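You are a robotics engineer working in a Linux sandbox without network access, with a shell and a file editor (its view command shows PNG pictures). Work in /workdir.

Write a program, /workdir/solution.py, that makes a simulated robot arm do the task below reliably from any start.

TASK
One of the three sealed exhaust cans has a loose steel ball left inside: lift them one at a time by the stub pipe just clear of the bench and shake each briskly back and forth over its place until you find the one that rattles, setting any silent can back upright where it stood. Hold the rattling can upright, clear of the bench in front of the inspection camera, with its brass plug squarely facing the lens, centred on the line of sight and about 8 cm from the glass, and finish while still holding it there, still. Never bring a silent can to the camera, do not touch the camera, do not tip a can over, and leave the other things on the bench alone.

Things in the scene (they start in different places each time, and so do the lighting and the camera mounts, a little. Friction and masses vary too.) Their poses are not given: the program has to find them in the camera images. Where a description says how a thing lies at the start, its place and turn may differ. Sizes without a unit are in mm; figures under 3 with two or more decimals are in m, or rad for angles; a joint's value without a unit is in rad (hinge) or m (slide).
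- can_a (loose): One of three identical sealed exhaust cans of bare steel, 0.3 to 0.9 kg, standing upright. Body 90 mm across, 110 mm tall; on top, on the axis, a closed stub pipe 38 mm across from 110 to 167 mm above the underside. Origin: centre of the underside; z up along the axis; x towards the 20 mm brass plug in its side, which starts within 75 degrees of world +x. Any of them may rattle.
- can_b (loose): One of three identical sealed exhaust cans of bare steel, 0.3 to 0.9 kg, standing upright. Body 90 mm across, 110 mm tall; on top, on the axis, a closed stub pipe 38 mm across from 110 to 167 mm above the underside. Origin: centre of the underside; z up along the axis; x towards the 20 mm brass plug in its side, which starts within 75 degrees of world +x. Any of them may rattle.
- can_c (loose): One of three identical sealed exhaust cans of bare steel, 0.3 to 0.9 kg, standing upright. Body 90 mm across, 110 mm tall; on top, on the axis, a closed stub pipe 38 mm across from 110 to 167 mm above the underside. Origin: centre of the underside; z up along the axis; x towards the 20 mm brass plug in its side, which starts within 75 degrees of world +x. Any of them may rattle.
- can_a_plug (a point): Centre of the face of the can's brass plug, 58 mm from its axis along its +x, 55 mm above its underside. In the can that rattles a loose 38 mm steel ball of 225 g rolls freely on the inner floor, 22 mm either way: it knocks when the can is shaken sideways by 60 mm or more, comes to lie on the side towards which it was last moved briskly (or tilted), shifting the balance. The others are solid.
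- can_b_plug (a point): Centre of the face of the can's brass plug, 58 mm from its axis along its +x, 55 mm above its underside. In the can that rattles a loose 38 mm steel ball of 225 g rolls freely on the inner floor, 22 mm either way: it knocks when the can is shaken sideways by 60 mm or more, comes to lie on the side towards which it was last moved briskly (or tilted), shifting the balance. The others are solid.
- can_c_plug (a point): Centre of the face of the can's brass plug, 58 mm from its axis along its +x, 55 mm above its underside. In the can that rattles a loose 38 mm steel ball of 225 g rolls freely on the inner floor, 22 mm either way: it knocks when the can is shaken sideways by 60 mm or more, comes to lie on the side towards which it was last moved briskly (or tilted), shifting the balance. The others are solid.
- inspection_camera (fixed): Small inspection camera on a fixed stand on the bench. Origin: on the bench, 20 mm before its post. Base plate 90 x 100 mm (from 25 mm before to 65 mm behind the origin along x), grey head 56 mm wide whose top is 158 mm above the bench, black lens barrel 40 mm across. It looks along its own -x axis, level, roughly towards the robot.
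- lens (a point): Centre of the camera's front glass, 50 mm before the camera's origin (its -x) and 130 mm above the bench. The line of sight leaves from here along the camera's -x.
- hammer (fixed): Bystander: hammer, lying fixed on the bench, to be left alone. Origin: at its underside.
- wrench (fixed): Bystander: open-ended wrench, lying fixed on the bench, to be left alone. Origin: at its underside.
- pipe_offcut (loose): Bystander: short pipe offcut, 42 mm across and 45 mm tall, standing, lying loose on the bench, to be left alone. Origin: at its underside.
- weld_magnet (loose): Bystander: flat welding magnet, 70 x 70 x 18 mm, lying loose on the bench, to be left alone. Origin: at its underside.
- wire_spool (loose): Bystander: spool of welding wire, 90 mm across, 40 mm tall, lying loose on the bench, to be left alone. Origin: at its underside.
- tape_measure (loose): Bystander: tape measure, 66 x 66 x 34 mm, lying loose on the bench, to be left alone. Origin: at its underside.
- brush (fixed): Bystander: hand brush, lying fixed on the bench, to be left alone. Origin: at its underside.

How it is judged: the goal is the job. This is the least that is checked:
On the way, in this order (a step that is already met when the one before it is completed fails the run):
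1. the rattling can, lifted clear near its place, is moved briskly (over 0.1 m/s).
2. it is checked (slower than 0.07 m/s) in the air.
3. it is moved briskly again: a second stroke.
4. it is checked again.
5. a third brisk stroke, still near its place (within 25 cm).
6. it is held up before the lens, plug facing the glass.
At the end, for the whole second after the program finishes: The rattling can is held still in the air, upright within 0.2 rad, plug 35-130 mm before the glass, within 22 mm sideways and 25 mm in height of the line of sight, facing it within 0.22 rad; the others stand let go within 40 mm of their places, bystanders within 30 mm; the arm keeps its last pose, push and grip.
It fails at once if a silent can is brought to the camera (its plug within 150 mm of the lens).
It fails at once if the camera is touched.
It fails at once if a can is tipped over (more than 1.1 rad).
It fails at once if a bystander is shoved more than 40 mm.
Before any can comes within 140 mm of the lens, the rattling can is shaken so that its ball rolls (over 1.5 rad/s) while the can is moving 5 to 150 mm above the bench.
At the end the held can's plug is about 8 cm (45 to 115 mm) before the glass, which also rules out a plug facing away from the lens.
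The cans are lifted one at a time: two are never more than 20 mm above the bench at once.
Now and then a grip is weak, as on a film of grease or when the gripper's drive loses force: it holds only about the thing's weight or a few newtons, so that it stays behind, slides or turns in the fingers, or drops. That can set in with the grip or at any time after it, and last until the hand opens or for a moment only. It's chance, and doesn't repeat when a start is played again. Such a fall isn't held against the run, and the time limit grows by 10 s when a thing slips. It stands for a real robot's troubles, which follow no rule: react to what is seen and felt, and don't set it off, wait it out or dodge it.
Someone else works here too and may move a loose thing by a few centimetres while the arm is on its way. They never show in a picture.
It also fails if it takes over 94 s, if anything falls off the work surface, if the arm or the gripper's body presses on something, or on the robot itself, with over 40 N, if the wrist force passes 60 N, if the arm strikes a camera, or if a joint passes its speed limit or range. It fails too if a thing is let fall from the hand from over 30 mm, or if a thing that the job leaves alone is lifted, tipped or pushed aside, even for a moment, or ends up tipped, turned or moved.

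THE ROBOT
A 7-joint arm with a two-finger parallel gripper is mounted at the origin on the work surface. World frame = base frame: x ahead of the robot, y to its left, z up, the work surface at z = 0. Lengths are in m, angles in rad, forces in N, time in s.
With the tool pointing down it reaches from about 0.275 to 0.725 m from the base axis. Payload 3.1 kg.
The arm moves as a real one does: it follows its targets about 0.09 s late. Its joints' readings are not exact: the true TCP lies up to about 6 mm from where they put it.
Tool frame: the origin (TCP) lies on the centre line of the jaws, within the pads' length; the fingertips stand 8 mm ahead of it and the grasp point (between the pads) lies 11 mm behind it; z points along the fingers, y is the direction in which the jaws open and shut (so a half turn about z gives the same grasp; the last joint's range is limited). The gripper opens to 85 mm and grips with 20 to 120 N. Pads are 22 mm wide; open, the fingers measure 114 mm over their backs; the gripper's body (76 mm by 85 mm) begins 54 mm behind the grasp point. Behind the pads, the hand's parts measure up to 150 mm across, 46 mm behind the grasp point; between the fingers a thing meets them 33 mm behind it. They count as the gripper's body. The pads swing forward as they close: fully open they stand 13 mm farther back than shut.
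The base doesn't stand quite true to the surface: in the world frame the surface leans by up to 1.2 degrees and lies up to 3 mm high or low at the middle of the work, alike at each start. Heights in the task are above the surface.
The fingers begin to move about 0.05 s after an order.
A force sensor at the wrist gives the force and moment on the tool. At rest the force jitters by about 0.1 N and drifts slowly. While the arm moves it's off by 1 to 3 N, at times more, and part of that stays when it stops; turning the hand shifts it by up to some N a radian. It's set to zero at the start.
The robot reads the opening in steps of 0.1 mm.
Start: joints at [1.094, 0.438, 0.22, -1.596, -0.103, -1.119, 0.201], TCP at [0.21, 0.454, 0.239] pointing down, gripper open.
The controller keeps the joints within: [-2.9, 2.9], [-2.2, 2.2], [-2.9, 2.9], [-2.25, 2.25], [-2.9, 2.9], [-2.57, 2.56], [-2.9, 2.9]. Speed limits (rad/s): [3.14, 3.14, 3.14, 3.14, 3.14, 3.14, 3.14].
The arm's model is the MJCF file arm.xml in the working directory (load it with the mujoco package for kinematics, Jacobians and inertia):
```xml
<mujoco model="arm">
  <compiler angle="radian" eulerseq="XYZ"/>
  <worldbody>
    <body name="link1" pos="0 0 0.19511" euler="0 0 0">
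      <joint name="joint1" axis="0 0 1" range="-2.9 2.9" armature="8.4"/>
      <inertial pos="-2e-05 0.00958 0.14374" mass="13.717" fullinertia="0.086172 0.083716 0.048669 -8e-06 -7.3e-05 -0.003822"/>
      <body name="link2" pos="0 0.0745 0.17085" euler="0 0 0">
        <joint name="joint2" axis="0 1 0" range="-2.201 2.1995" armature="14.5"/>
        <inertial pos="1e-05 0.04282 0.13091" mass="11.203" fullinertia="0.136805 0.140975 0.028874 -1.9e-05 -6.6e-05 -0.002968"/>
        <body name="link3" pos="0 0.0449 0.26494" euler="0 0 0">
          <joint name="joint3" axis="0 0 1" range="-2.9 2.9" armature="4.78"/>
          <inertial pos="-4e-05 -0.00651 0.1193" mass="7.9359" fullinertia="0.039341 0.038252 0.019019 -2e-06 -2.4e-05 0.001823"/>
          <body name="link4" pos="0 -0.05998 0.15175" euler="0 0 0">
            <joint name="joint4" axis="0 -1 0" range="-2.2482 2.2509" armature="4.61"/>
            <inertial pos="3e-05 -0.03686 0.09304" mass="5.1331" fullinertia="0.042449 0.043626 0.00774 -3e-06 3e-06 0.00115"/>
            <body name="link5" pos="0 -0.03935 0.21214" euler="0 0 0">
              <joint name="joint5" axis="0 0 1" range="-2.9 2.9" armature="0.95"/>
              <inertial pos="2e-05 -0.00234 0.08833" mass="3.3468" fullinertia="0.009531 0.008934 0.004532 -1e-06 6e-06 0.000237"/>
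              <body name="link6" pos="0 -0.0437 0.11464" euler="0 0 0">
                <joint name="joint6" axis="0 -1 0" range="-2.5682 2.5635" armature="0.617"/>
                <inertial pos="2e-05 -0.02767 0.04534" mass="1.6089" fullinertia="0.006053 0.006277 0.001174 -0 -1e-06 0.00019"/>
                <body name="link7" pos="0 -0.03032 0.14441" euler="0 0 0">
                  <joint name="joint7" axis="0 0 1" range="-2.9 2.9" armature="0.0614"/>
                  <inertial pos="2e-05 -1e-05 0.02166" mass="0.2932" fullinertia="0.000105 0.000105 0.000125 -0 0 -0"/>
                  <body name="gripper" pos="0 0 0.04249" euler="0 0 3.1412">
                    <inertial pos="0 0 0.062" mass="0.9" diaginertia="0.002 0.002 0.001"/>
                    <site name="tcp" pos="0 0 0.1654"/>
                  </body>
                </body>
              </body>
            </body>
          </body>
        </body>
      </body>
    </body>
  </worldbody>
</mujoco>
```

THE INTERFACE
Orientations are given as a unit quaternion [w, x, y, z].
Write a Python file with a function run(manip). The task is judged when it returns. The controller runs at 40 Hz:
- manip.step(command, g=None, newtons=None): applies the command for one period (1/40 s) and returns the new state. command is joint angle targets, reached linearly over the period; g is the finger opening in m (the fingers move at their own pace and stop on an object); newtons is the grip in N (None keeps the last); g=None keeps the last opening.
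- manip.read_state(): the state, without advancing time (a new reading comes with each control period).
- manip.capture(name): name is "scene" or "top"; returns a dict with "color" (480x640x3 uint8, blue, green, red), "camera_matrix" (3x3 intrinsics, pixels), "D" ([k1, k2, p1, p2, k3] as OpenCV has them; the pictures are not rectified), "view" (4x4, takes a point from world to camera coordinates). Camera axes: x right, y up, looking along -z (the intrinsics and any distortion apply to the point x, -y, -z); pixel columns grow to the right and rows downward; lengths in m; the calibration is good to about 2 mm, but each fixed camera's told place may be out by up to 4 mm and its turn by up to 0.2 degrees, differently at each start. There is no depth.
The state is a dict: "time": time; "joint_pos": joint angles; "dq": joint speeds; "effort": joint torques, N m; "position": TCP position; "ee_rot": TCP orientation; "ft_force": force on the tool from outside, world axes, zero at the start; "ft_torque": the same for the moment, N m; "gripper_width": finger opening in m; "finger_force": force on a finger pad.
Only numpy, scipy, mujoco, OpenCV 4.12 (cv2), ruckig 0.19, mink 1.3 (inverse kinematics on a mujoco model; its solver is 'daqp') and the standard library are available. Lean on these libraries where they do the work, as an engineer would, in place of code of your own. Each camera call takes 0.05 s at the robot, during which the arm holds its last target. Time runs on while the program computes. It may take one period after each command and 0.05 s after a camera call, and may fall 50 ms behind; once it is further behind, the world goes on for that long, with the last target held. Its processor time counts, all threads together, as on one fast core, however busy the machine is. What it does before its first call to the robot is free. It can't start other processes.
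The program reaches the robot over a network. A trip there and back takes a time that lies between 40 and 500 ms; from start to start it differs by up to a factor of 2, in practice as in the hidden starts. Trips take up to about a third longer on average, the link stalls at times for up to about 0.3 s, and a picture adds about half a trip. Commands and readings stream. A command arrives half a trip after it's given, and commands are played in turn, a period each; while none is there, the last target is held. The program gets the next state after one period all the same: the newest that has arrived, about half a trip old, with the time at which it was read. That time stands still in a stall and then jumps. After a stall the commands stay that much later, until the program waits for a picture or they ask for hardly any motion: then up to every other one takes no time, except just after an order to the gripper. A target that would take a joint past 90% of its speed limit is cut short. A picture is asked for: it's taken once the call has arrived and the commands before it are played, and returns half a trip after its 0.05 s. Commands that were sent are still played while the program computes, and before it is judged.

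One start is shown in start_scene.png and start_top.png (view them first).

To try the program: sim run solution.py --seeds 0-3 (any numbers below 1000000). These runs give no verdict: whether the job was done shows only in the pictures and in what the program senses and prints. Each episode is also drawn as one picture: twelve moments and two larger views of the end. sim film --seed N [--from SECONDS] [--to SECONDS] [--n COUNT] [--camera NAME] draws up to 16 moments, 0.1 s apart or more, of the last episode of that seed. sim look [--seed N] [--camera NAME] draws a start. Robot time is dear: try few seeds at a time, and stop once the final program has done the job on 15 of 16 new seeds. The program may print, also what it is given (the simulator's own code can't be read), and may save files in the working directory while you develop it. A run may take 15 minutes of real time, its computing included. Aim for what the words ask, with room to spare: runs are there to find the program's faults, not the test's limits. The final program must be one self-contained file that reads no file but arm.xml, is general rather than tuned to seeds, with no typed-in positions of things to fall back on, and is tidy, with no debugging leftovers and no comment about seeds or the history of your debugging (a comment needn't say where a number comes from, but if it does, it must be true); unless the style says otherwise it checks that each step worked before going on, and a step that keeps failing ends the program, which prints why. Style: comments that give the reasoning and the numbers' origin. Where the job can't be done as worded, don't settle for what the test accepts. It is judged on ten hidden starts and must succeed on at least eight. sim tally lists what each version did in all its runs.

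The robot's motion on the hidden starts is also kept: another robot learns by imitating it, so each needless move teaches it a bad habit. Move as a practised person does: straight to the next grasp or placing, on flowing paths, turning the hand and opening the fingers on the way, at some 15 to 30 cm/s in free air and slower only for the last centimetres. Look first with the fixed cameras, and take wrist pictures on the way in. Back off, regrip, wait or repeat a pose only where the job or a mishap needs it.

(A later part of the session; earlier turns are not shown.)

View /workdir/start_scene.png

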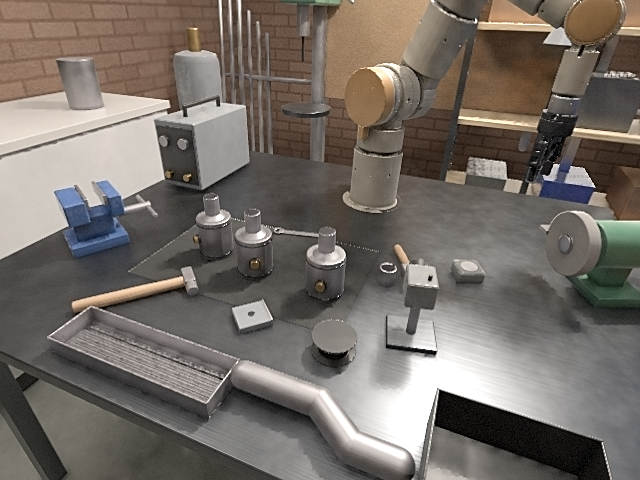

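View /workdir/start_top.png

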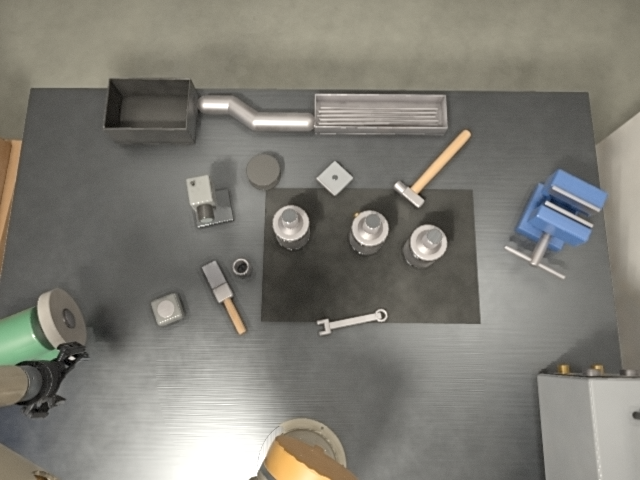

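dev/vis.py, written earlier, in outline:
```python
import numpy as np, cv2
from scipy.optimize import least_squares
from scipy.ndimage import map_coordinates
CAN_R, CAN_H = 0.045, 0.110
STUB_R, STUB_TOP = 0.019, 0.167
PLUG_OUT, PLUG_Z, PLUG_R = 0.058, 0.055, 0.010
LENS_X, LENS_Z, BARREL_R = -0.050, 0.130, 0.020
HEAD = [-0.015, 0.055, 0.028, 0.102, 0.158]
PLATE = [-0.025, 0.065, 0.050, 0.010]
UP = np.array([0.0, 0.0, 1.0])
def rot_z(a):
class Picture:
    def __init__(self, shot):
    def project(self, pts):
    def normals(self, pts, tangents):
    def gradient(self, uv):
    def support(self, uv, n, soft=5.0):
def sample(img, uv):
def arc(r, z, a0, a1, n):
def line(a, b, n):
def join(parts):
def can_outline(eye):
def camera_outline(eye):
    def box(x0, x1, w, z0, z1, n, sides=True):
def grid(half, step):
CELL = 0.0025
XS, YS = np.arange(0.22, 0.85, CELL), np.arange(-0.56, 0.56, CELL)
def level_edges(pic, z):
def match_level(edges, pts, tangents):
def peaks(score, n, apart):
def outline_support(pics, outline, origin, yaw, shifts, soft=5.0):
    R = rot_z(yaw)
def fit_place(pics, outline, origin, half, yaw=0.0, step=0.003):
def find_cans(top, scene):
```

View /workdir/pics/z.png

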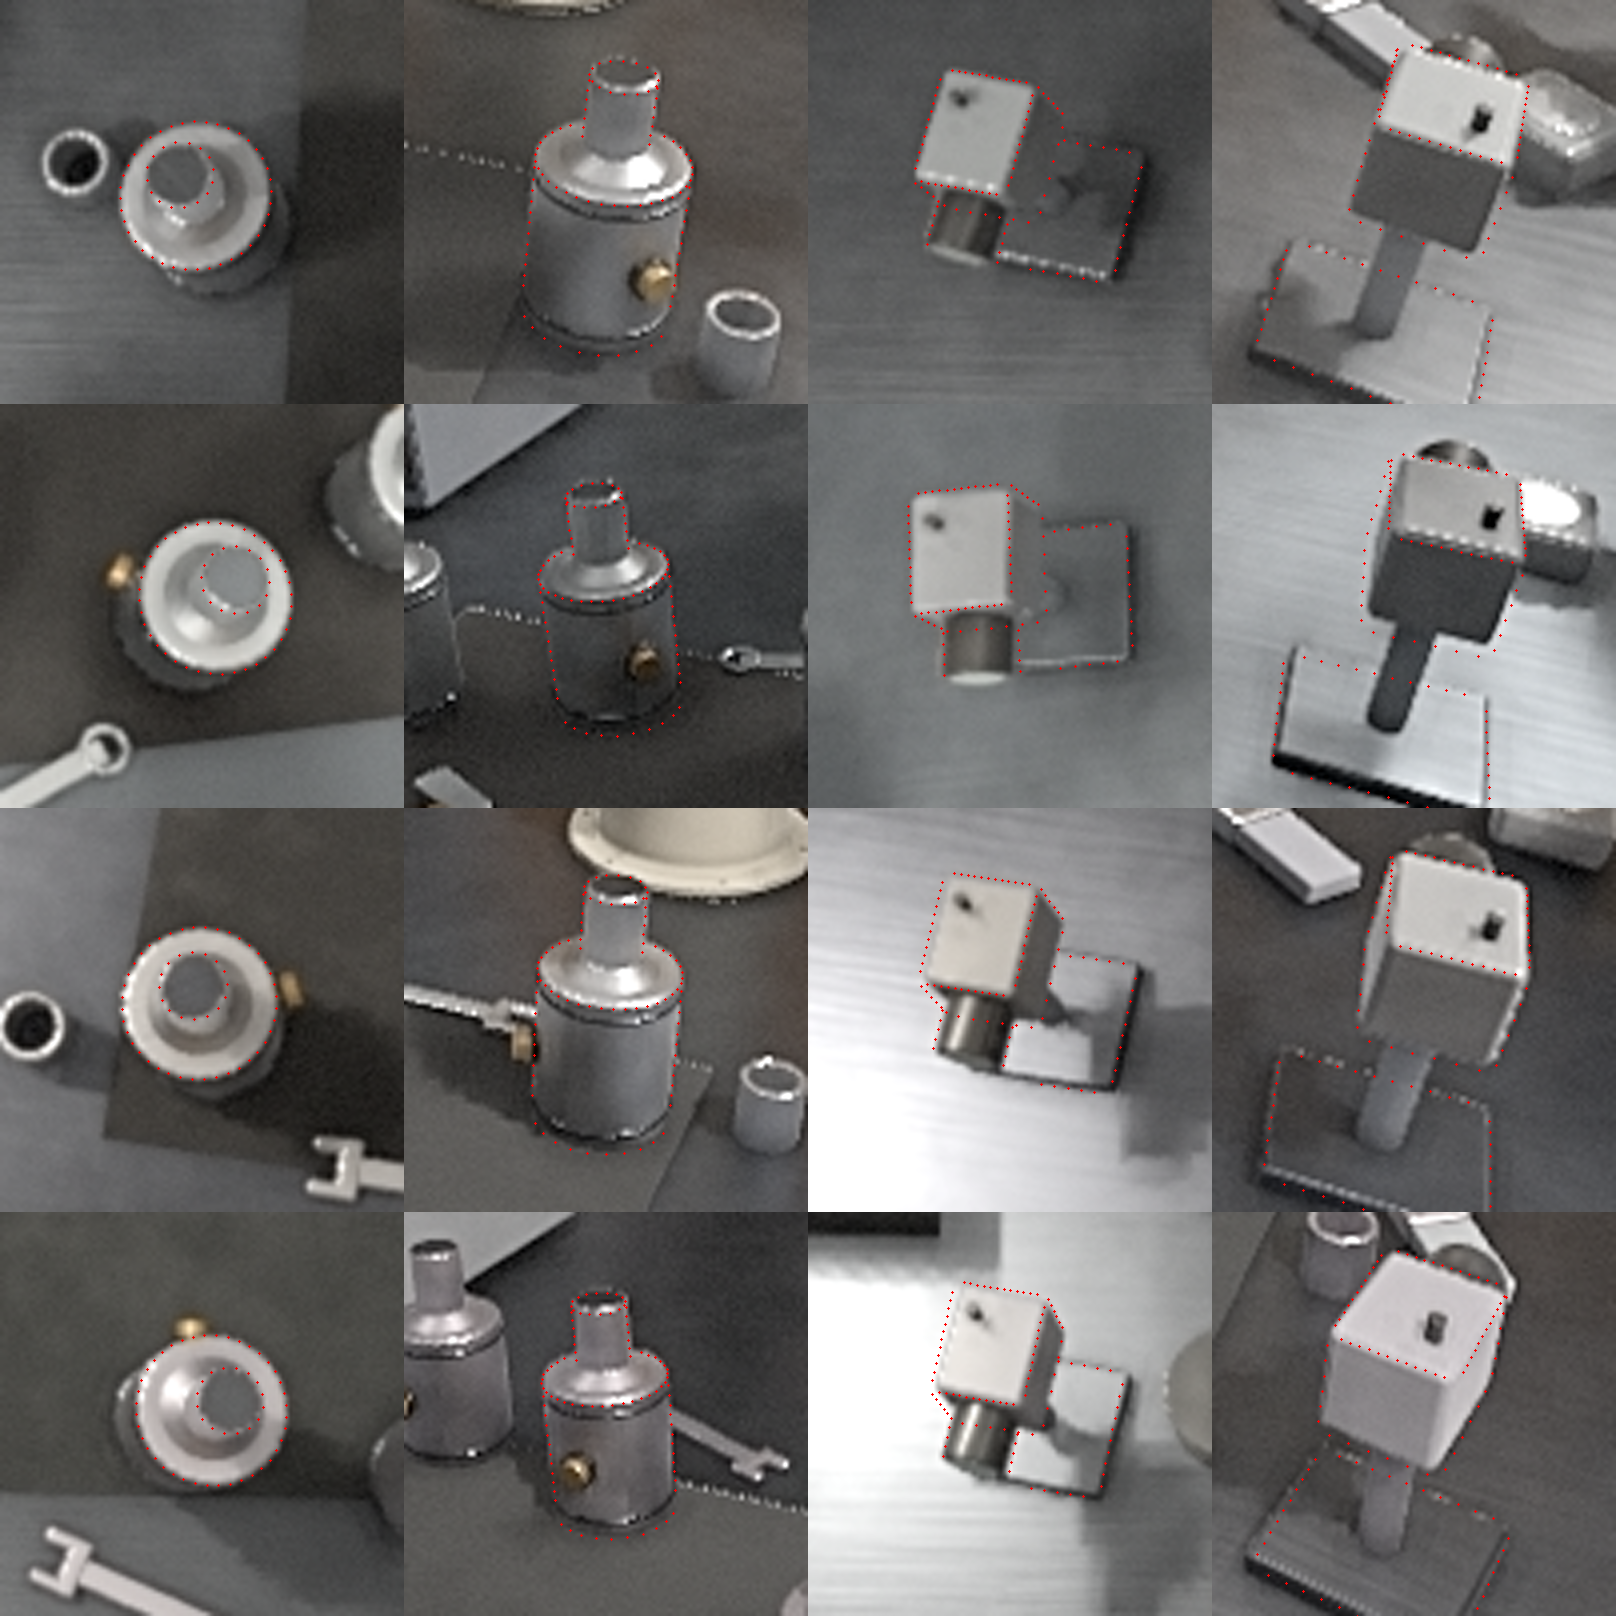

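```bash
cd /workdir; cat >> dev/vis.py <<'E'

def fuse(pics, places, height):
    pixels = [pic.project(p + height * UP) for pic, p in zip(pics, places)]
    def misfit(p):
        rows = [(pic.project(p + height * UP) - uv) * np.linalg.norm(p - pic.eye) / pic.K[0, 0] / 0.0025 for pic, uv in zip(pics, pixels)]
        return np.r_[np.concatenate(rows), p[2] / 0.005]
    return least_squares(misfit, places[0], x_scale=0.01).x

def find_camera(top, scene):
    edges = [level_edges(pic, HEAD[4]) for pic in (top, scene)]
    x0, x1, w = HEAD[:3]
    c = [(x0, -w, 0), (x1, -w, 0), (x1, w, 0), (x0, w, 0)]
    p, t = join([line(c[i - 1], c[i], 24) for i in range(4)])
    yaws = np.arange(-0.6, 0.91, 0.15)
    scores = []
    for a in yaws:
        s = [match_level(e, p @ rot_z(a).T, t @ rot_z(a).T) for e in edges]
        scores.append(s[0] + cv2.dilate(s[1], np.ones((17, 9), np.uint8)))
    scores = np.array(scores)
    out = []
    for i, j, s in peaks(scores.max(0), 5, 0.04):
        yaw = yaws[scores[:, i, j].argmax()]
        a, sa = fit_place([top], camera_outline, np.array([XS[i], YS[j], 0]), 0.006, yaw)
        b, sb = fit_place([scene], camera_outline, a, 0.021, yaw)
        out.append((a, b, yaw, s, sa, sb))
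    out.sort(key=lambda r:-r[4]-r[5])
    a,b,yaw=out[0][:3]
    ys=yaw+np.arange(-0.15,0.151,0.025)
    f=[[fit_place([pic],camera_outline,o,0.004,y,0.002) for pic,o in ((top,a),(scene,b))] for y in ys]
    S=np.array([[r[0][1],r[1][1]] for r in f]); k=S.sum(1).argmax()
    return out, ys[k], f[k][0][0], f[k][1][0], ys[S.argmax(0)], S[k]

def hidden_by_can(pts, eye, base):
    d = eye - pts
    rel = pts - base
    # nearest approach to the axis while the ray is below the shoulder
    s = -(rel[..., :2] * d[..., :2]).sum(-1) / (d[..., :2] ** 2).sum(-1)
    s = np.clip(s, 0, (CAN_H - rel[..., 2]) / d[..., 2])
    return np.linalg.norm(rel[..., :2] + s[..., None] * d[..., :2], axis=-1) < CAN_R + 0.001

def brass(pic):
    b, g, r = cv2.split(pic.bgr.astype(np.float32))
    return np.clip(((r - b) / (r + b + 40) - 0.12) / 0.12, -1, 1)

def plug_scores(pic, base, others, yaws):
    disc = np.vstack([arc(r, 0, 0, 2 * np.pi, n)[0] for r, n in ((0.003, 4), (0.008, 10))])
    pts = np.vstack([np.c_[np.full(len(disc), x), disc[:, 0], PLUG_Z + disc[:, 1]] for x in (0.051, 0.054, 0.057)])
    pts = base + np.stack([pts @ rot_z(a).T for a in yaws])
    seen = ~np.any([hidden_by_can(pts, pic.eye, c) for c in [base, *others]], 0)
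    return (sample(brass(pic), pic.project(pts)) * seen).mean(1)
E
cat > dev/t2.py <<'E'
import sys,pickle,time; sys.path.insert(0,'dev')
from vis import *
np.set_printoptions(precision=3,suppress=True,linewidth=170)
tiles=[];Z=[]
def tile(pic,o,yaw,r=35):
    uv=pic.project(o+rot_z(yaw)@[PLUG_OUT,0,PLUG_Z]);c=pic.project(o+[0,0,.08]).astype(int)
    im=cv2.resize(cv2.getRectSubPix(pic.bgr,(2*r+1,2*r+1),(float(c[0]),float(c[1]))),None,fx=2,fy=2,interpolation=cv2.INTER_CUBIC)
    cv2.circle(im,tuple(np.round((uv-c+r+.5)*2-.5).astype(int).tolist()),1,(0,0,255),-1)
    return im
yaws=np.radians(np.arange(-85,86,2))
for s in range(24):
    d=pickle.load(open(f'data/s{s:03d}.pkl','rb')); t0=time.time()
    top,sc=Picture(d['top']),Picture(d['scene'])
    c=find_cans(top,sc); t1=time.time(); k,yaw,a,b,yy,S=find_camera(top,sc)
    c.sort(key=lambda r:-r[3]-r[4]); c=c[:3]
    cam=fuse([top,sc],[a,b],0.13); lens=cam+rot_z(yaw)@[LENS_X,0,LENS_Z]; fin=lens-rot_z(yaw)[:,0]*0.138
    print(s,round(time.time()-t1,2),'cam',cam,round(yaw,3),yy,S,'2nd',round(k[1][4]+k[1][5],2),'fin',fin)
    Z.append(cam); row=[]
    for r in c:
        p=fuse([top,sc],r[:2],0.11); Z.append(p)
        st=plug_scores(top,r[0],[q[0] for q in c if q is not r],yaws); ss=plug_scores(sc,r[1],[q[1] for q in c if q is not r],yaws)
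        y=yaws[(st+ss).argmax()]
        print('     ',p,np.degrees([yaws[st.argmax()],yaws[ss.argmax()],y]),np.array([st.max(),ss.max()]),'plug-lens %.3f'%np.linalg.norm(p+rot_z(y)@[PLUG_OUT,0,PLUG_Z]-lens),'to fin %.3f'%np.hypot(*(p-fin)[:2]))
        row+=[tile(top,r[0],y),tile(sc,r[1],y)]
    tiles.append(np.hstack(row))
Z=np.array(Z);A=np.c_[Z[:,:2],np.ones(len(Z))];w=np.linalg.lstsq(A,Z[:,2],rcond=None)[0];print(w*1e3,np.std(A@w-Z[:,2]))
cv2.imwrite('pics/z.png',np.hstack([np.vstack(tiles[:12]),np.vstack(tiles[12:])]))
E
python dev/t2.py
```

View /workdir/pics/z.png

```text
0 0.4 cam [ 0.589  0.394 -0.001] -0.175 [-0.175 -0.2  ] [0.525 0.466] 2nd 0.45 fin [0.404 0.426 0.129]
      [ 0.475  0.157 -0.001] [ 7. 45. 45.] [0.    0.345] plug-lens 0.219 to fin 0.279
      [ 0.545 -0.033  0.001] [-59. -65. -63.] [0.072 0.025] plug-lens 0.494 to fin 0.481
      [ 0.496 -0.455  0.004] [-85. -85. -85.] [ 0.    -0.095] plug-lens 0.918 to fin 0.886
1 0.51 cam [ 0.525  0.395 -0.009] -0.05 [-0.025 -0.05 ] [0.493 0.493] 2nd 0.54 fin [0.337 0.405 0.121]
      [ 0.416 -0.264 -0.004] [55. 57. 55.] [0.447 0.39 ] plug-lens 0.618 to fin 0.673
      [ 0.418 -0.062 -0.004] [15. 17. 15.] [0.048 0.46 ] plug-lens 0.450 to fin 0.473
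      [ 0.477 -0.411 -0.002] [-9. -5. -5.] [0.    0.054] plug-lens 0.819 to fin 0.828
2 0.51 cam [0.59  0.381 0.   ] 0.025 [0.025 0.025] [0.496 0.546] 2nd 0.49 fin [0.402 0.376 0.13 ]
      [0.419 0.055 0.   ] [-63. -61. -61.] [0.584 0.162] plug-lens 0.394 to fin 0.322
      [ 0.465 -0.139  0.002] [-51. -69. -57.] [0.005 0.153] plug-lens 0.574 to fin 0.519
      [ 0.389 -0.333  0.003] [-85. -63. -63.] [0.    0.174] plug-lens 0.778 to fin 0.710
3 0.45 cam [ 0.67   0.235 -0.001] -0.2 [-0.2 -0.2] [0.527 0.525] 2nd 0.44 fin [0.485 0.272 0.129]
      [ 0.385 -0.251 -0.001] [3. 1. 1.] [0.264 0.457] plug-lens 0.531 to fin 0.532
      [ 0.35  -0.416  0.   ] [-15. -25. -15.] [0.112 0.232] plug-lens 0.712 to fin 0.701
      [ 0.591  0.028 -0.001] [-25. -37. -35.] [0.    0.553] plug-lens 0.262 to fin 0.266
4 0.4 cam [0.583 0.226 0.002] 0.2 [0.175 0.2  ] [0.564 0.57 ] 2nd 0.55 fin [0.399 0.188 0.132]
      [ 0.426 -0.135  0.005] [-15. -17. -17.] [-0.003  0.124] plug-lens 0.378 to fin 0.324
      [ 0.455 -0.365  0.007] [-85. -63. -63.] [ 0.    -0.122] plug-lens 0.639 to fin 0.557
      [0.5   0.063 0.004] [-59. -57. -57.] [ 0.192 -0.131] plug-lens 0.214 to fin 0.161
5 0.38 cam [ 0.582  0.231 -0.001] 0.075 [0.1  0.05] [0.522 0.497] 2nd 0.47 fin [0.395 0.217 0.129]
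      [ 0.508  0.065 -0.001] [-77. -85. -83.] [0.579 0.323] plug-lens 0.234 to fin 0.190
      [ 0.413 -0.187  0.   ] [-51. -71. -67.] [0.    0.023] plug-lens 0.484 to fin 0.405
      [ 0.51  -0.354  0.004] [-85. -43. -43.] [0.    0.144] plug-lens 0.625 to fin 0.583
6 0.38 cam [0.664 0.31  0.   ] -0.125 [-0.125 -0.125] [0.537 0.519] 2nd 0.49 fin [0.478 0.334 0.13 ]
      [0.555 0.048 0.001] [-23. -13. -13.] [0.    0.058] plug-lens 0.291 to fin 0.296
      [ 0.39  -0.426  0.003] [41. 37. 37.] [0.166 0.395] plug-lens 0.734 to fin 0.765
      [ 0.482 -0.226  0.002] [-77. -47. -47.] [0.    0.169] plug-lens 0.596 to fin 0.559
7 0.37 cam [ 0.564  0.374 -0.002] -0.1 [-0.1   -0.125] [0.568 0.463] 2nd 0.41 fin [0.377 0.392 0.128]
      [ 0.535 -0.275  0.003] [-83. -85. -81.] [ 0.    -0.102] plug-lens 0.715 to fin 0.686
      [ 0.439 -0.046 -0.   ] [43. 43. 43.] [0.011 0.434] plug-lens 0.393 to fin 0.442
      [ 0.524  0.09  -0.002] [-13. -21. -19.] [0.    0.464] plug-lens 0.323 to fin 0.336
8 0.37 cam [ 0.649  0.303 -0.005] 0.3 [0.275 0.3  ] [0.549 0.471] 2nd 0.51 fin [0.469 0.248 0.125]
      [ 0.584 -0.263  0.002] [-79. -43. -43.] [ 0.   -0.12] plug-lens 0.596 to fin 0.524
      [ 0.547 -0.044 -0.001] [-39.  31.  31.] [ 0.   -0.08] plug-lens 0.311 to fin 0.302
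      [ 0.506 -0.428  0.004] [-85. -85. -85.] [ 0.    -0.042] plug-lens 0.782 to fin 0.677
9 0.37 cam [0.602 0.383 0.001] 0.225 [0.25  0.175] [0.526 0.48 ] 2nd 0.46 fin [0.418 0.341 0.131]
      [0.482 0.054 0.   ] [ 5. 47. 47.] [0.    0.352] plug-lens 0.288 to fin 0.294
      [ 0.533 -0.183  0.003] [53. 53. 53.] [0.396 0.523] plug-lens 0.514 to fin 0.536
      [ 0.524 -0.339  0.005] [-85. -67. -67.] [0.    0.049] plug-lens 0.767 to fin 0.688
10 0.49 cam [ 0.588  0.35  -0.004] 0.275 [0.275 0.225] [0.533 0.468] 2nd 0.4 fin [0.407 0.299 0.126]
      [ 0.507 -0.193 -0.002] [-65. -61. -61.] [0.    0.038] plug-lens 0.585 to fin 0.503
      [ 0.513  0.045 -0.003] [-39. -41. -41.] [0.051 0.457] plug-lens 0.339 to fin 0.275
      [ 0.557 -0.39   0.001] [49. 47. 47.] [0.46  0.473] plug-lens 0.691 to fin 0.706
11 0.39 cam [ 0.58   0.373 -0.004] -0.075 [-0.075 -0.075] [0.545 0.541] 2nd 0.5 fin [0.392 0.388 0.126]
      [ 0.481 -0.223  0.001] [-73. -75. -75.] [0.    0.109] plug-lens 0.660 to fin 0.617
      [ 0.514 -0.01  -0.   ] [-17. -15. -15.] [0.    0.628] plug-lens 0.410 to fin 0.415
      [ 0.331 -0.381  0.002] [-85. -83. -83.] [ 0.    -0.177] plug-lens 0.841 to fin 0.771
12 0.43 cam [ 0.645  0.387 -0.006] 0.175 [0.225 0.175] [0.518 0.461] 2nd 0.4 fin [0.46  0.355 0.124]
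      [ 0.386 -0.203 -0.003] [15.  9. 11.] [0.201 0.163] plug-lens 0.595 to fin 0.563
      [ 0.606  0.158 -0.003] [-55. -59. -57.] [0.329 0.389] plug-lens 0.282 to fin 0.245
      [ 0.387 -0.367 -0.001] [-85. -85. -85.] [ 0.   -0.16] plug-lens 0.832 to fin 0.725
13 0.41 cam [ 0.634  0.384 -0.001] 0.225 [0.225 0.225] [0.566 0.479] 2nd 0.45 fin [0.451 0.342 0.129]
      [ 0.452 -0.077  0.002] [-61. -67. -65.] [0.08  0.189] plug-lens 0.519 to fin 0.418
      [0.573 0.071 0.003] [-57. -61. -57.] [0.215 0.273] plug-lens 0.358 to fin 0.297
      [ 0.518 -0.366  0.008] [43. 39. 43.] [0.334 0.48 ] plug-lens 0.702 to fin 0.711
14 0.38 cam [ 0.628  0.399 -0.001] 0.275 [0.3   0.275] [0.578 0.444] 2nd 0.45 fin [0.447 0.348 0.129]
      [ 0.591 -0.357  0.002] [35. 35. 35.] [0.392 0.597] plug-lens 0.715 to fin 0.719
      [ 0.546  0.054 -0.001] [-15.  53.  53.] [0.    0.352] plug-lens 0.295 to fin 0.310
      [ 0.538 -0.171  0.001] [-85. -85. -85.] [ 0.049 -0.093] plug-lens 0.619 to fin 0.527
15 0.37 cam [ 0.631  0.337 -0.004] 0.3 [0.3  0.25] [0.525 0.502] 2nd 0.56 fin [0.451 0.282 0.126]
      [ 0.436  0.003 -0.003] [-67. -69. -69.] [ 0.286 -0.028] plug-lens 0.402 to fin 0.280
      [ 0.51  -0.255 -0.   ] [53. 53. 53.] [0.068 0.531] plug-lens 0.537 to fin 0.540
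      [ 0.475 -0.404  0.001] [-85. -23. -23.] [0.    0.235] plug-lens 0.755 to fin 0.687
16 0.38 cam [ 0.644  0.242 -0.007] 0.3 [0.35 0.3 ] [0.516 0.448] 2nd 0.62 fin [0.465 0.187 0.123]
      [ 0.523 -0.233 -0.004] [47. 53. 47.] [0.425 0.595] plug-lens 0.425 to fin 0.424
      [ 0.465  0.017 -0.006] [-5. -5. -5.] [0.    0.595] plug-lens 0.240 to fin 0.170
      [ 0.579 -0.406 -0.001] [75. 75. 75.] [0.577 0.646] plug-lens 0.582 to fin 0.604
17 0.39 cam [ 0.557  0.227 -0.004] -0.075 [-0.075  0.   ] [0.532 0.407] 2nd 0.48 fin [0.37  0.241 0.126]
      [ 0.519  0.021 -0.003] [-21.   9.   9.] [0.    0.596] plug-lens 0.224 to fin 0.265
      [ 0.469 -0.189 -0.002] [-71. -41. -41.] [0.    0.345] plug-lens 0.463 to fin 0.441
      [ 0.505 -0.373  0.   ] [15. 13. 15.] [0.218 0.548] plug-lens 0.595 to fin 0.629
18 0.41 cam [ 0.632  0.338 -0.008] -0.15 [-0.125 -0.15 ] [0.511 0.453] 2nd 0.51 fin [0.446 0.366 0.122]
      [ 0.502  0.014 -0.003] [-1. 33. 33.] [0.    0.178] plug-lens 0.310 to fin 0.357
      [ 0.548 -0.104 -0.001] [-71. -73. -71.] [0.021 0.228] plug-lens 0.509 to fin 0.481
      [ 0.494 -0.357  0.   ] [13.  9.  9.] [0.213 0.316] plug-lens 0.697 to fin 0.724
19 0.41 cam [ 0.619  0.392 -0.001] -0.125 [-0.125 -0.15 ] [0.518 0.558] 2nd 0.5 fin [0.432 0.416 0.129]
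      [ 0.488 -0.398  0.007] [7. 9. 9.] [0.197 0.497] plug-lens 0.791 to fin 0.816
      [ 0.428 -0.129  0.003] [-73. -77. -75.] [0.068 0.162] plug-lens 0.601 to fin 0.544
      [0.478 0.001 0.001] [-11. -13. -11.] [-0.003  0.578] plug-lens 0.417 to fin 0.418
20 0.41 cam [ 0.585  0.39  -0.005] 0.05 [0.05 0.05] [0.558 0.45 ] 2nd 0.48 fin [0.397 0.381 0.125]
      [ 0.409 -0.18   0.002] [65. 65. 65.] [0.455 0.51 ] plug-lens 0.530 to fin 0.561
      [ 0.467  0.032 -0.001] [ 7. -5. -5.] [0.    0.523] plug-lens 0.367 to fin 0.355
      [ 0.505 -0.425  0.005] [-85. -53. -53.] [0.    0.026] plug-lens 0.862 to fin 0.813
21 0.4 cam [0.558 0.268 0.002] 0.025 [0.05  0.025] [0.415 0.468] 2nd 0.49 fin [0.37  0.263 0.132]
      [0.523 0.079 0.001] [-5. 27. 27.] [0.    0.461] plug-lens 0.190 to fin 0.239
      [ 0.521 -0.198  0.003] [-83. -85. -85.] [0.018 0.076] plug-lens 0.527 to fin 0.485
      [ 0.454 -0.395  0.004] [-85. -79. -79.] [ 0.    -0.019] plug-lens 0.724 to fin 0.664
22 0.39 cam [ 0.572  0.3   -0.002] -0.1 [-0.1   -0.075] [0.493 0.482] 2nd 0.45 fin [0.385 0.319 0.128]
      [ 0.491 -0.15  -0.001] [-83. -85. -85.] [ 0.098 -0.137] plug-lens 0.519 to fin 0.481
      [ 0.521 -0.307  0.001] [21. 21. 21.] [0.077 0.507] plug-lens 0.598 to fin 0.641
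      [ 0.492  0.112 -0.003] [-1. 49. 49.] [0.    0.206] plug-lens 0.168 to fin 0.233
23 0.39 cam [ 0.639  0.254 -0.   ] -0.175 [-0.175 -0.175] [0.549 0.488] 2nd 0.49 fin [0.454 0.287 0.13 ]
      [ 0.485 -0.376  0.002] [-85. -37. -37.] [0.    0.051] plug-lens 0.680 to fin 0.664
      [ 0.6   0.03 -0.  ] [-73. -77. -75.] [ 0.424 -0.055] plug-lens 0.299 to fin 0.295
      [ 0.46  -0.168  0.   ] [-51. -21. -21.] [0.    0.351] plug-lens 0.464 to fin 0.455
[ 5.422 -7.748 -3.344] 0.0025735710121605315
```

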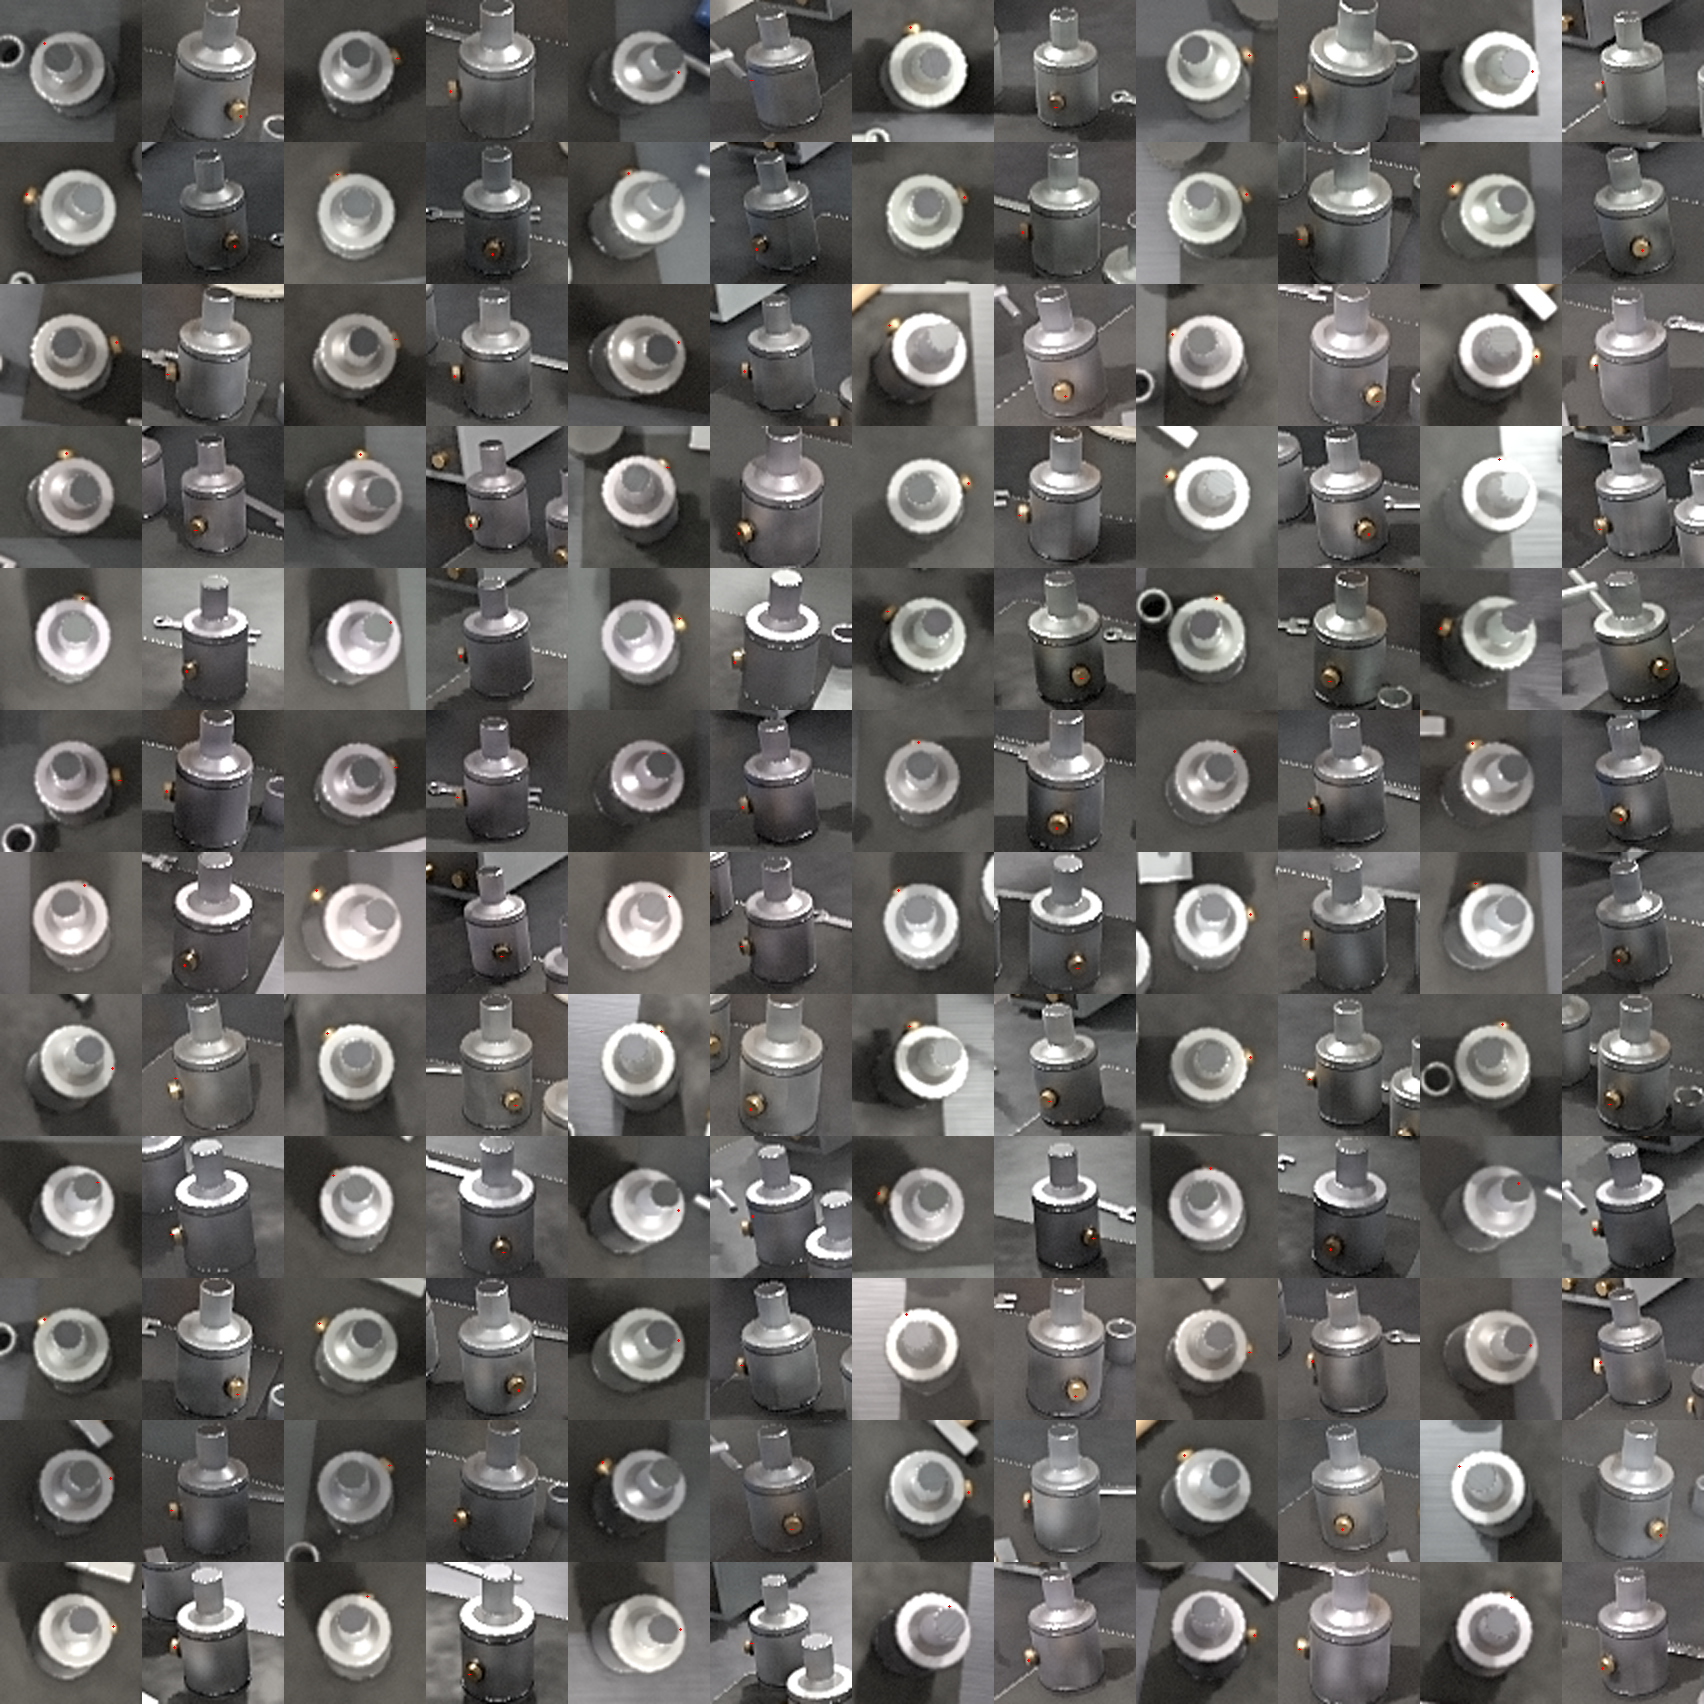

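```bash
cd /workdir; cat > dev/t3.py <<'E'
import sys,pickle,time; sys.path.insert(0,'dev')
from vis import *
tiles=[]
def clutter(top,cans):
    x, y = np.meshgrid(XS, YS, indexing="ij")
    uv=top.project(np.stack([x, y, np.full_like(x, 0.03)], -1))
    flat=sample(top.grey,uv)
    lg=np.clip(100*np.log((flat+30)/30),0,255).astype(np.uint8)
    e=cv2.Canny(lg,35,70,L2gradient=True)
    own=np.zeros(top.grey.shape,np.uint8)
    for c in cans:
        pts=np.vstack([arc(r,z,0,2*np.pi,24)[0] for r,z in ((CAN_R+.007,0),(PLUG_OUT+.006,PLUG_Z),(CAN_R+.007,CAN_H),(STUB_R+.007,STUB_TOP))])
        cv2.fillConvexPoly(own,cv2.convexHull(np.round(top.project(pts+c)).astype(np.int32)),1)
    e[sample(own,uv)>0]=0
    e0=e.copy()
    L=cv2.HoughLinesP(cv2.dilate(e,None),1,np.pi/360,60,minLineLength=0.26/CELL,maxLineGap=0.0/CELL+4)
    for l in ([] if L is None else L[:,0]): cv2.line(e,tuple(l[:2].tolist()),tuple(l[2:].tolist()),0,5)
    return flat,e,e0
for s in range(24):
    d=pickle.load(open(f'data/s{s:03d}.pkl','rb'))
    top,sc=Picture(d['top']),Picture(d['scene'])
    c=find_cans(top,sc);c.sort(key=lambda r:-r[3]-r[4]); c=c[:3]
    f,e,e0=clutter(top,[r[0] for r in c])
    im=cv2.cvtColor(f.astype(np.uint8),cv2.COLOR_GRAY2BGR); im[e0>0]=(255,100,0); im[e>0]=(0,0,255); tiles.append(im[::-1,::-1])
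cv2.imwrite('pics/z.png',np.vstack([np.hstack(tiles[i*4:i*4+4]) for i in range(6)]))
E
python dev/t3.py
```

View /workdir/pics/z.png

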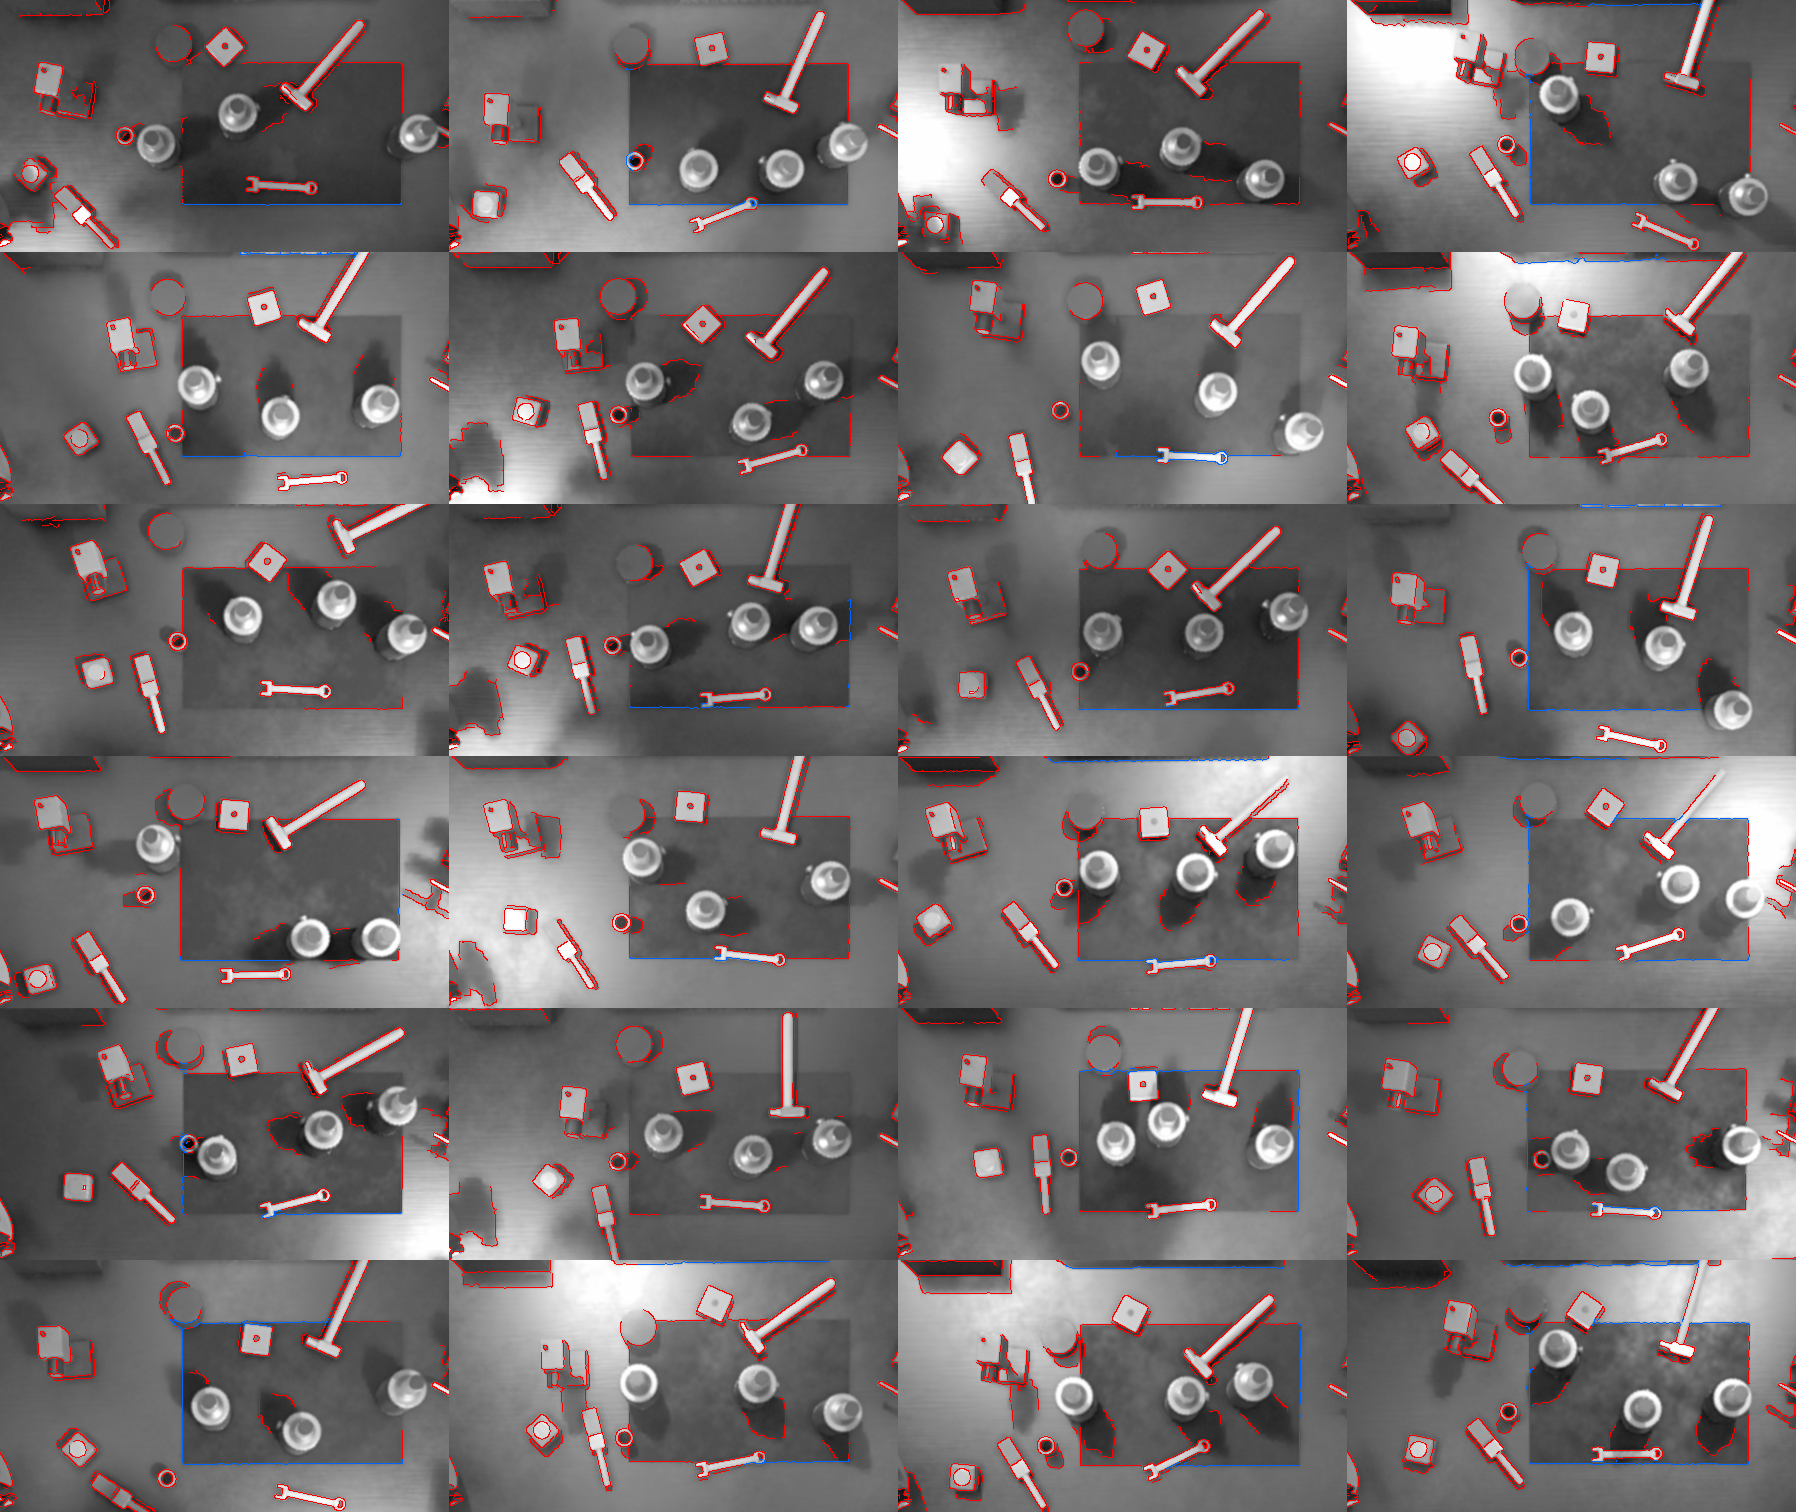

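```bash
cd /workdir; cat > dev/arm.py <<'E'
import mujoco, mink
from ruckig import Ruckig, InputParameter, Trajectory
DT=1/40
class Arm:
    def __init__(self):
        self.model = mujoco.MjModel.from_xml_path("arm.xml")
        self.config = mink.Configuration(self.model)
        self.tool = mink.FrameTask("tcp", "site", position_cost=1.0, orientation_cost=0.5)
        self.posture = mink.PostureTask(self.model, cost=[0, 0, 0.01, 0, 0, 0, 0])
        self.limits = [mink.ConfigurationLimit(self.model)]
    def connect(self, manip):
        self.manip = manip
        self.state = manip.read_state()
        self.config.update(self.state["joint_pos"])
        self.posture.set_target_from_configuration(self.config)
        tcp = self.config.get_transform_frame_to_world("tcp", "site")
        jaw = tcp.rotation().as_matrix()[:, 1]
        self.pose = np.r_[tcp.translation(), np.arctan2(jaw[1], jaw[0])]
    def send(self, pose, g=None, newtons=None):
        c, s = np.cos(pose[3]), np.sin(pose[3])
        turn = mink.SO3.from_matrix(np.array([[-s, c, 0], [c, s, 0], [0, 0, -1.0]]))
        self.tool.set_target(mink.SE3.from_rotation_and_translation(turn, pose[:3]))
        for _ in range(2):
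            v = mink.solve_ik(self.config, [self.tool, self.posture], DT, "daqp", damping=1e-8, limits=self.limits)
            self.config.integrate_inplace(v, DT)
        self.pose = np.array(pose, float)
        self.state = self.manip.step(self.config.q, g, newtons)
    def hold(self,T,g=None,n=None):
        for _ in range(round(T/DT)): self.send(self.pose,g,n)
    def mj(self,p,T):
        a=self.pose.copy(); n=round(T/DT)
        for u in np.arange(1,n+1)/n: self.send(a+(np.array(p)-a)*(10*u**3-15*u**4+6*u**5))
E
cat > dev/rec.py <<'E'

import pickle as _pk, hashlib as _hl, time as _tm
class _Rec:
    def __init__(s,m): s.m=m; s.log=[]; s.pics=[]
    def step(s,c,g=None,newtons=None):
        st=s.m.step(c,g,newtons); s.log.append(dict(st,cmd=np.array(c),g=g,n=newtons)); return st
    def read_state(s): return s.m.read_state()
    def capture(s,n):
        p=s.m.capture(n); s.pics.append((n,len(s.log),p)); return p
_run=run
def run(manip):
    r=_Rec(manip)
    try: _run(r)
    finally:
        h=_hl.md5(r.pics[0][2]['view'].tobytes()).hexdigest()[:6]
        _pk.dump((r.log,r.pics),open(f'data/run_{h}.pkl','wb')); print('log',h)
E
cat > dev/probe_main.py <<'E'
def run(manip):
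    arm=Arm(); 
    top,sc=Picture(manip.capture('top')),Picture(manip.capture('scene'))
    arm.connect(manip)
    c=find_cans(top,sc);c.sort(key=lambda r:-r[3]-r[4]); c=c[:3]; c.sort(key=lambda r:-r[0][1])
    for r in c:
        p=fuse([top,sc],r[:2],0.11)
        arm.mj([p[0],p[1],0.205,0],1.8); arm.hold(0.15)
        s2=Picture(manip.capture('scene')); manip.capture('top')
        b,sb=fit_place([s2],can_outline,r[1],0.06)
        print('t',arm.state['time'],p.round(4),'moved',((b-r[1])*1e3).round(1),round(sb,2))
        p=p+b-r[1]
        arm.mj([p[0],p[1],0.2,0],0.4)
        z=p[2]+0.136
        arm.mj([p[0],p[1],z,0],0.8); arm.hold(0.2); arm.hold(0.8,0.0,80)
        arm.mj([p[0],p[1],z+0.06,0],0.7); arm.hold(0.4); manip.capture('scene')
        for x,T,w in ((.04,.35,0),(-.04,.4,0),(.04,.4,.6),(-.04,.4,.6),(0,.4,.4)):
            arm.mj([p[0]+x,p[1],z+0.06,0],T); arm.hold(w)
        manip.capture('scene')
        arm.hold(0.025,None,25)
        arm.mj([p[0],p[1],z,0],1.0); arm.hold(0.3); arm.hold(0.5,0.085)
        arm.mj([p[0],p[1],0.205,0],0.6)
E
cat dev/vis.py dev/arm.py dev/probe_main.py dev/rec.py > dev/probe.py; sim run dev/probe.py --seeds 1-3
```

```text
seed 1: ran (36.94 s, 0.05 s of it while the program computed)
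  peaks (forces smoothed over 0.04 s; joint_speed as a share of its limit): {'wrist_N': 38.7, 'joint_speed': 0.63}
  printed:
    t 2.2417 [ 0.4178 -0.0618 -0.0044] moved [1.5 1.5 0. ] 0.45
    t 14.0 [ 0.4157 -0.2635 -0.0042] moved [-3.  -0.7  0. ] 0.38
    t 25.7667 [ 0.4767 -0.411  -0.002 ] moved [ 0.  -0.7  0. ] 0.37
    log 1cfa72
seed 2: ran (36.86 s, 0.07 s of it while the program computed)
  peaks (forces smoothed over 0.04 s; joint_speed as a share of its limit): {'wrist_N': 11.73, 'joint_speed': 0.5}; upsets: ['can_c was moved 19 mm at 26.3 s']
  printed:
    t 2.2333 [4.191e-01 5.470e-02 2.000e-04] moved [0. 0. 0.] 0.53
    t 13.9417 [ 0.4655 -0.1391  0.0019] moved [0. 0. 0.] 0.45
    t 25.65 [ 0.3891 -0.3334  0.0034] moved [0. 0. 0.] 0.46
    log 898676
seed 3: ran (36.75 s, 0.07 s of it while the program computed)
  peaks (forces smoothed over 0.04 s; joint_speed as a share of its limit): {'wrist_N': 11.4, 'joint_speed': 0.54}; upsets: ['can_a was moved 25 mm at 13.3 s']
  printed:
    t 2.225 [ 0.5906  0.0278 -0.0008] moved [1.5 0.  0. ] 0.42
    t 13.9417 [ 0.3855 -0.2509 -0.0012] moved [-0.7  0.   0. ] 0.43
    t 25.6417 [ 3.500e-01 -4.156e-01  4.000e-04] moved [-15.7  19.5   0. ] 0.41
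    log bbf8dc
seed 1 drawn, picture: /workdir/pics/film_27_1.png
seed 2 drawn, picture: /workdir/pics/film_27_2.png
seed 3 drawn, picture: /workdir/pics/film_27_3.png
3 run
```

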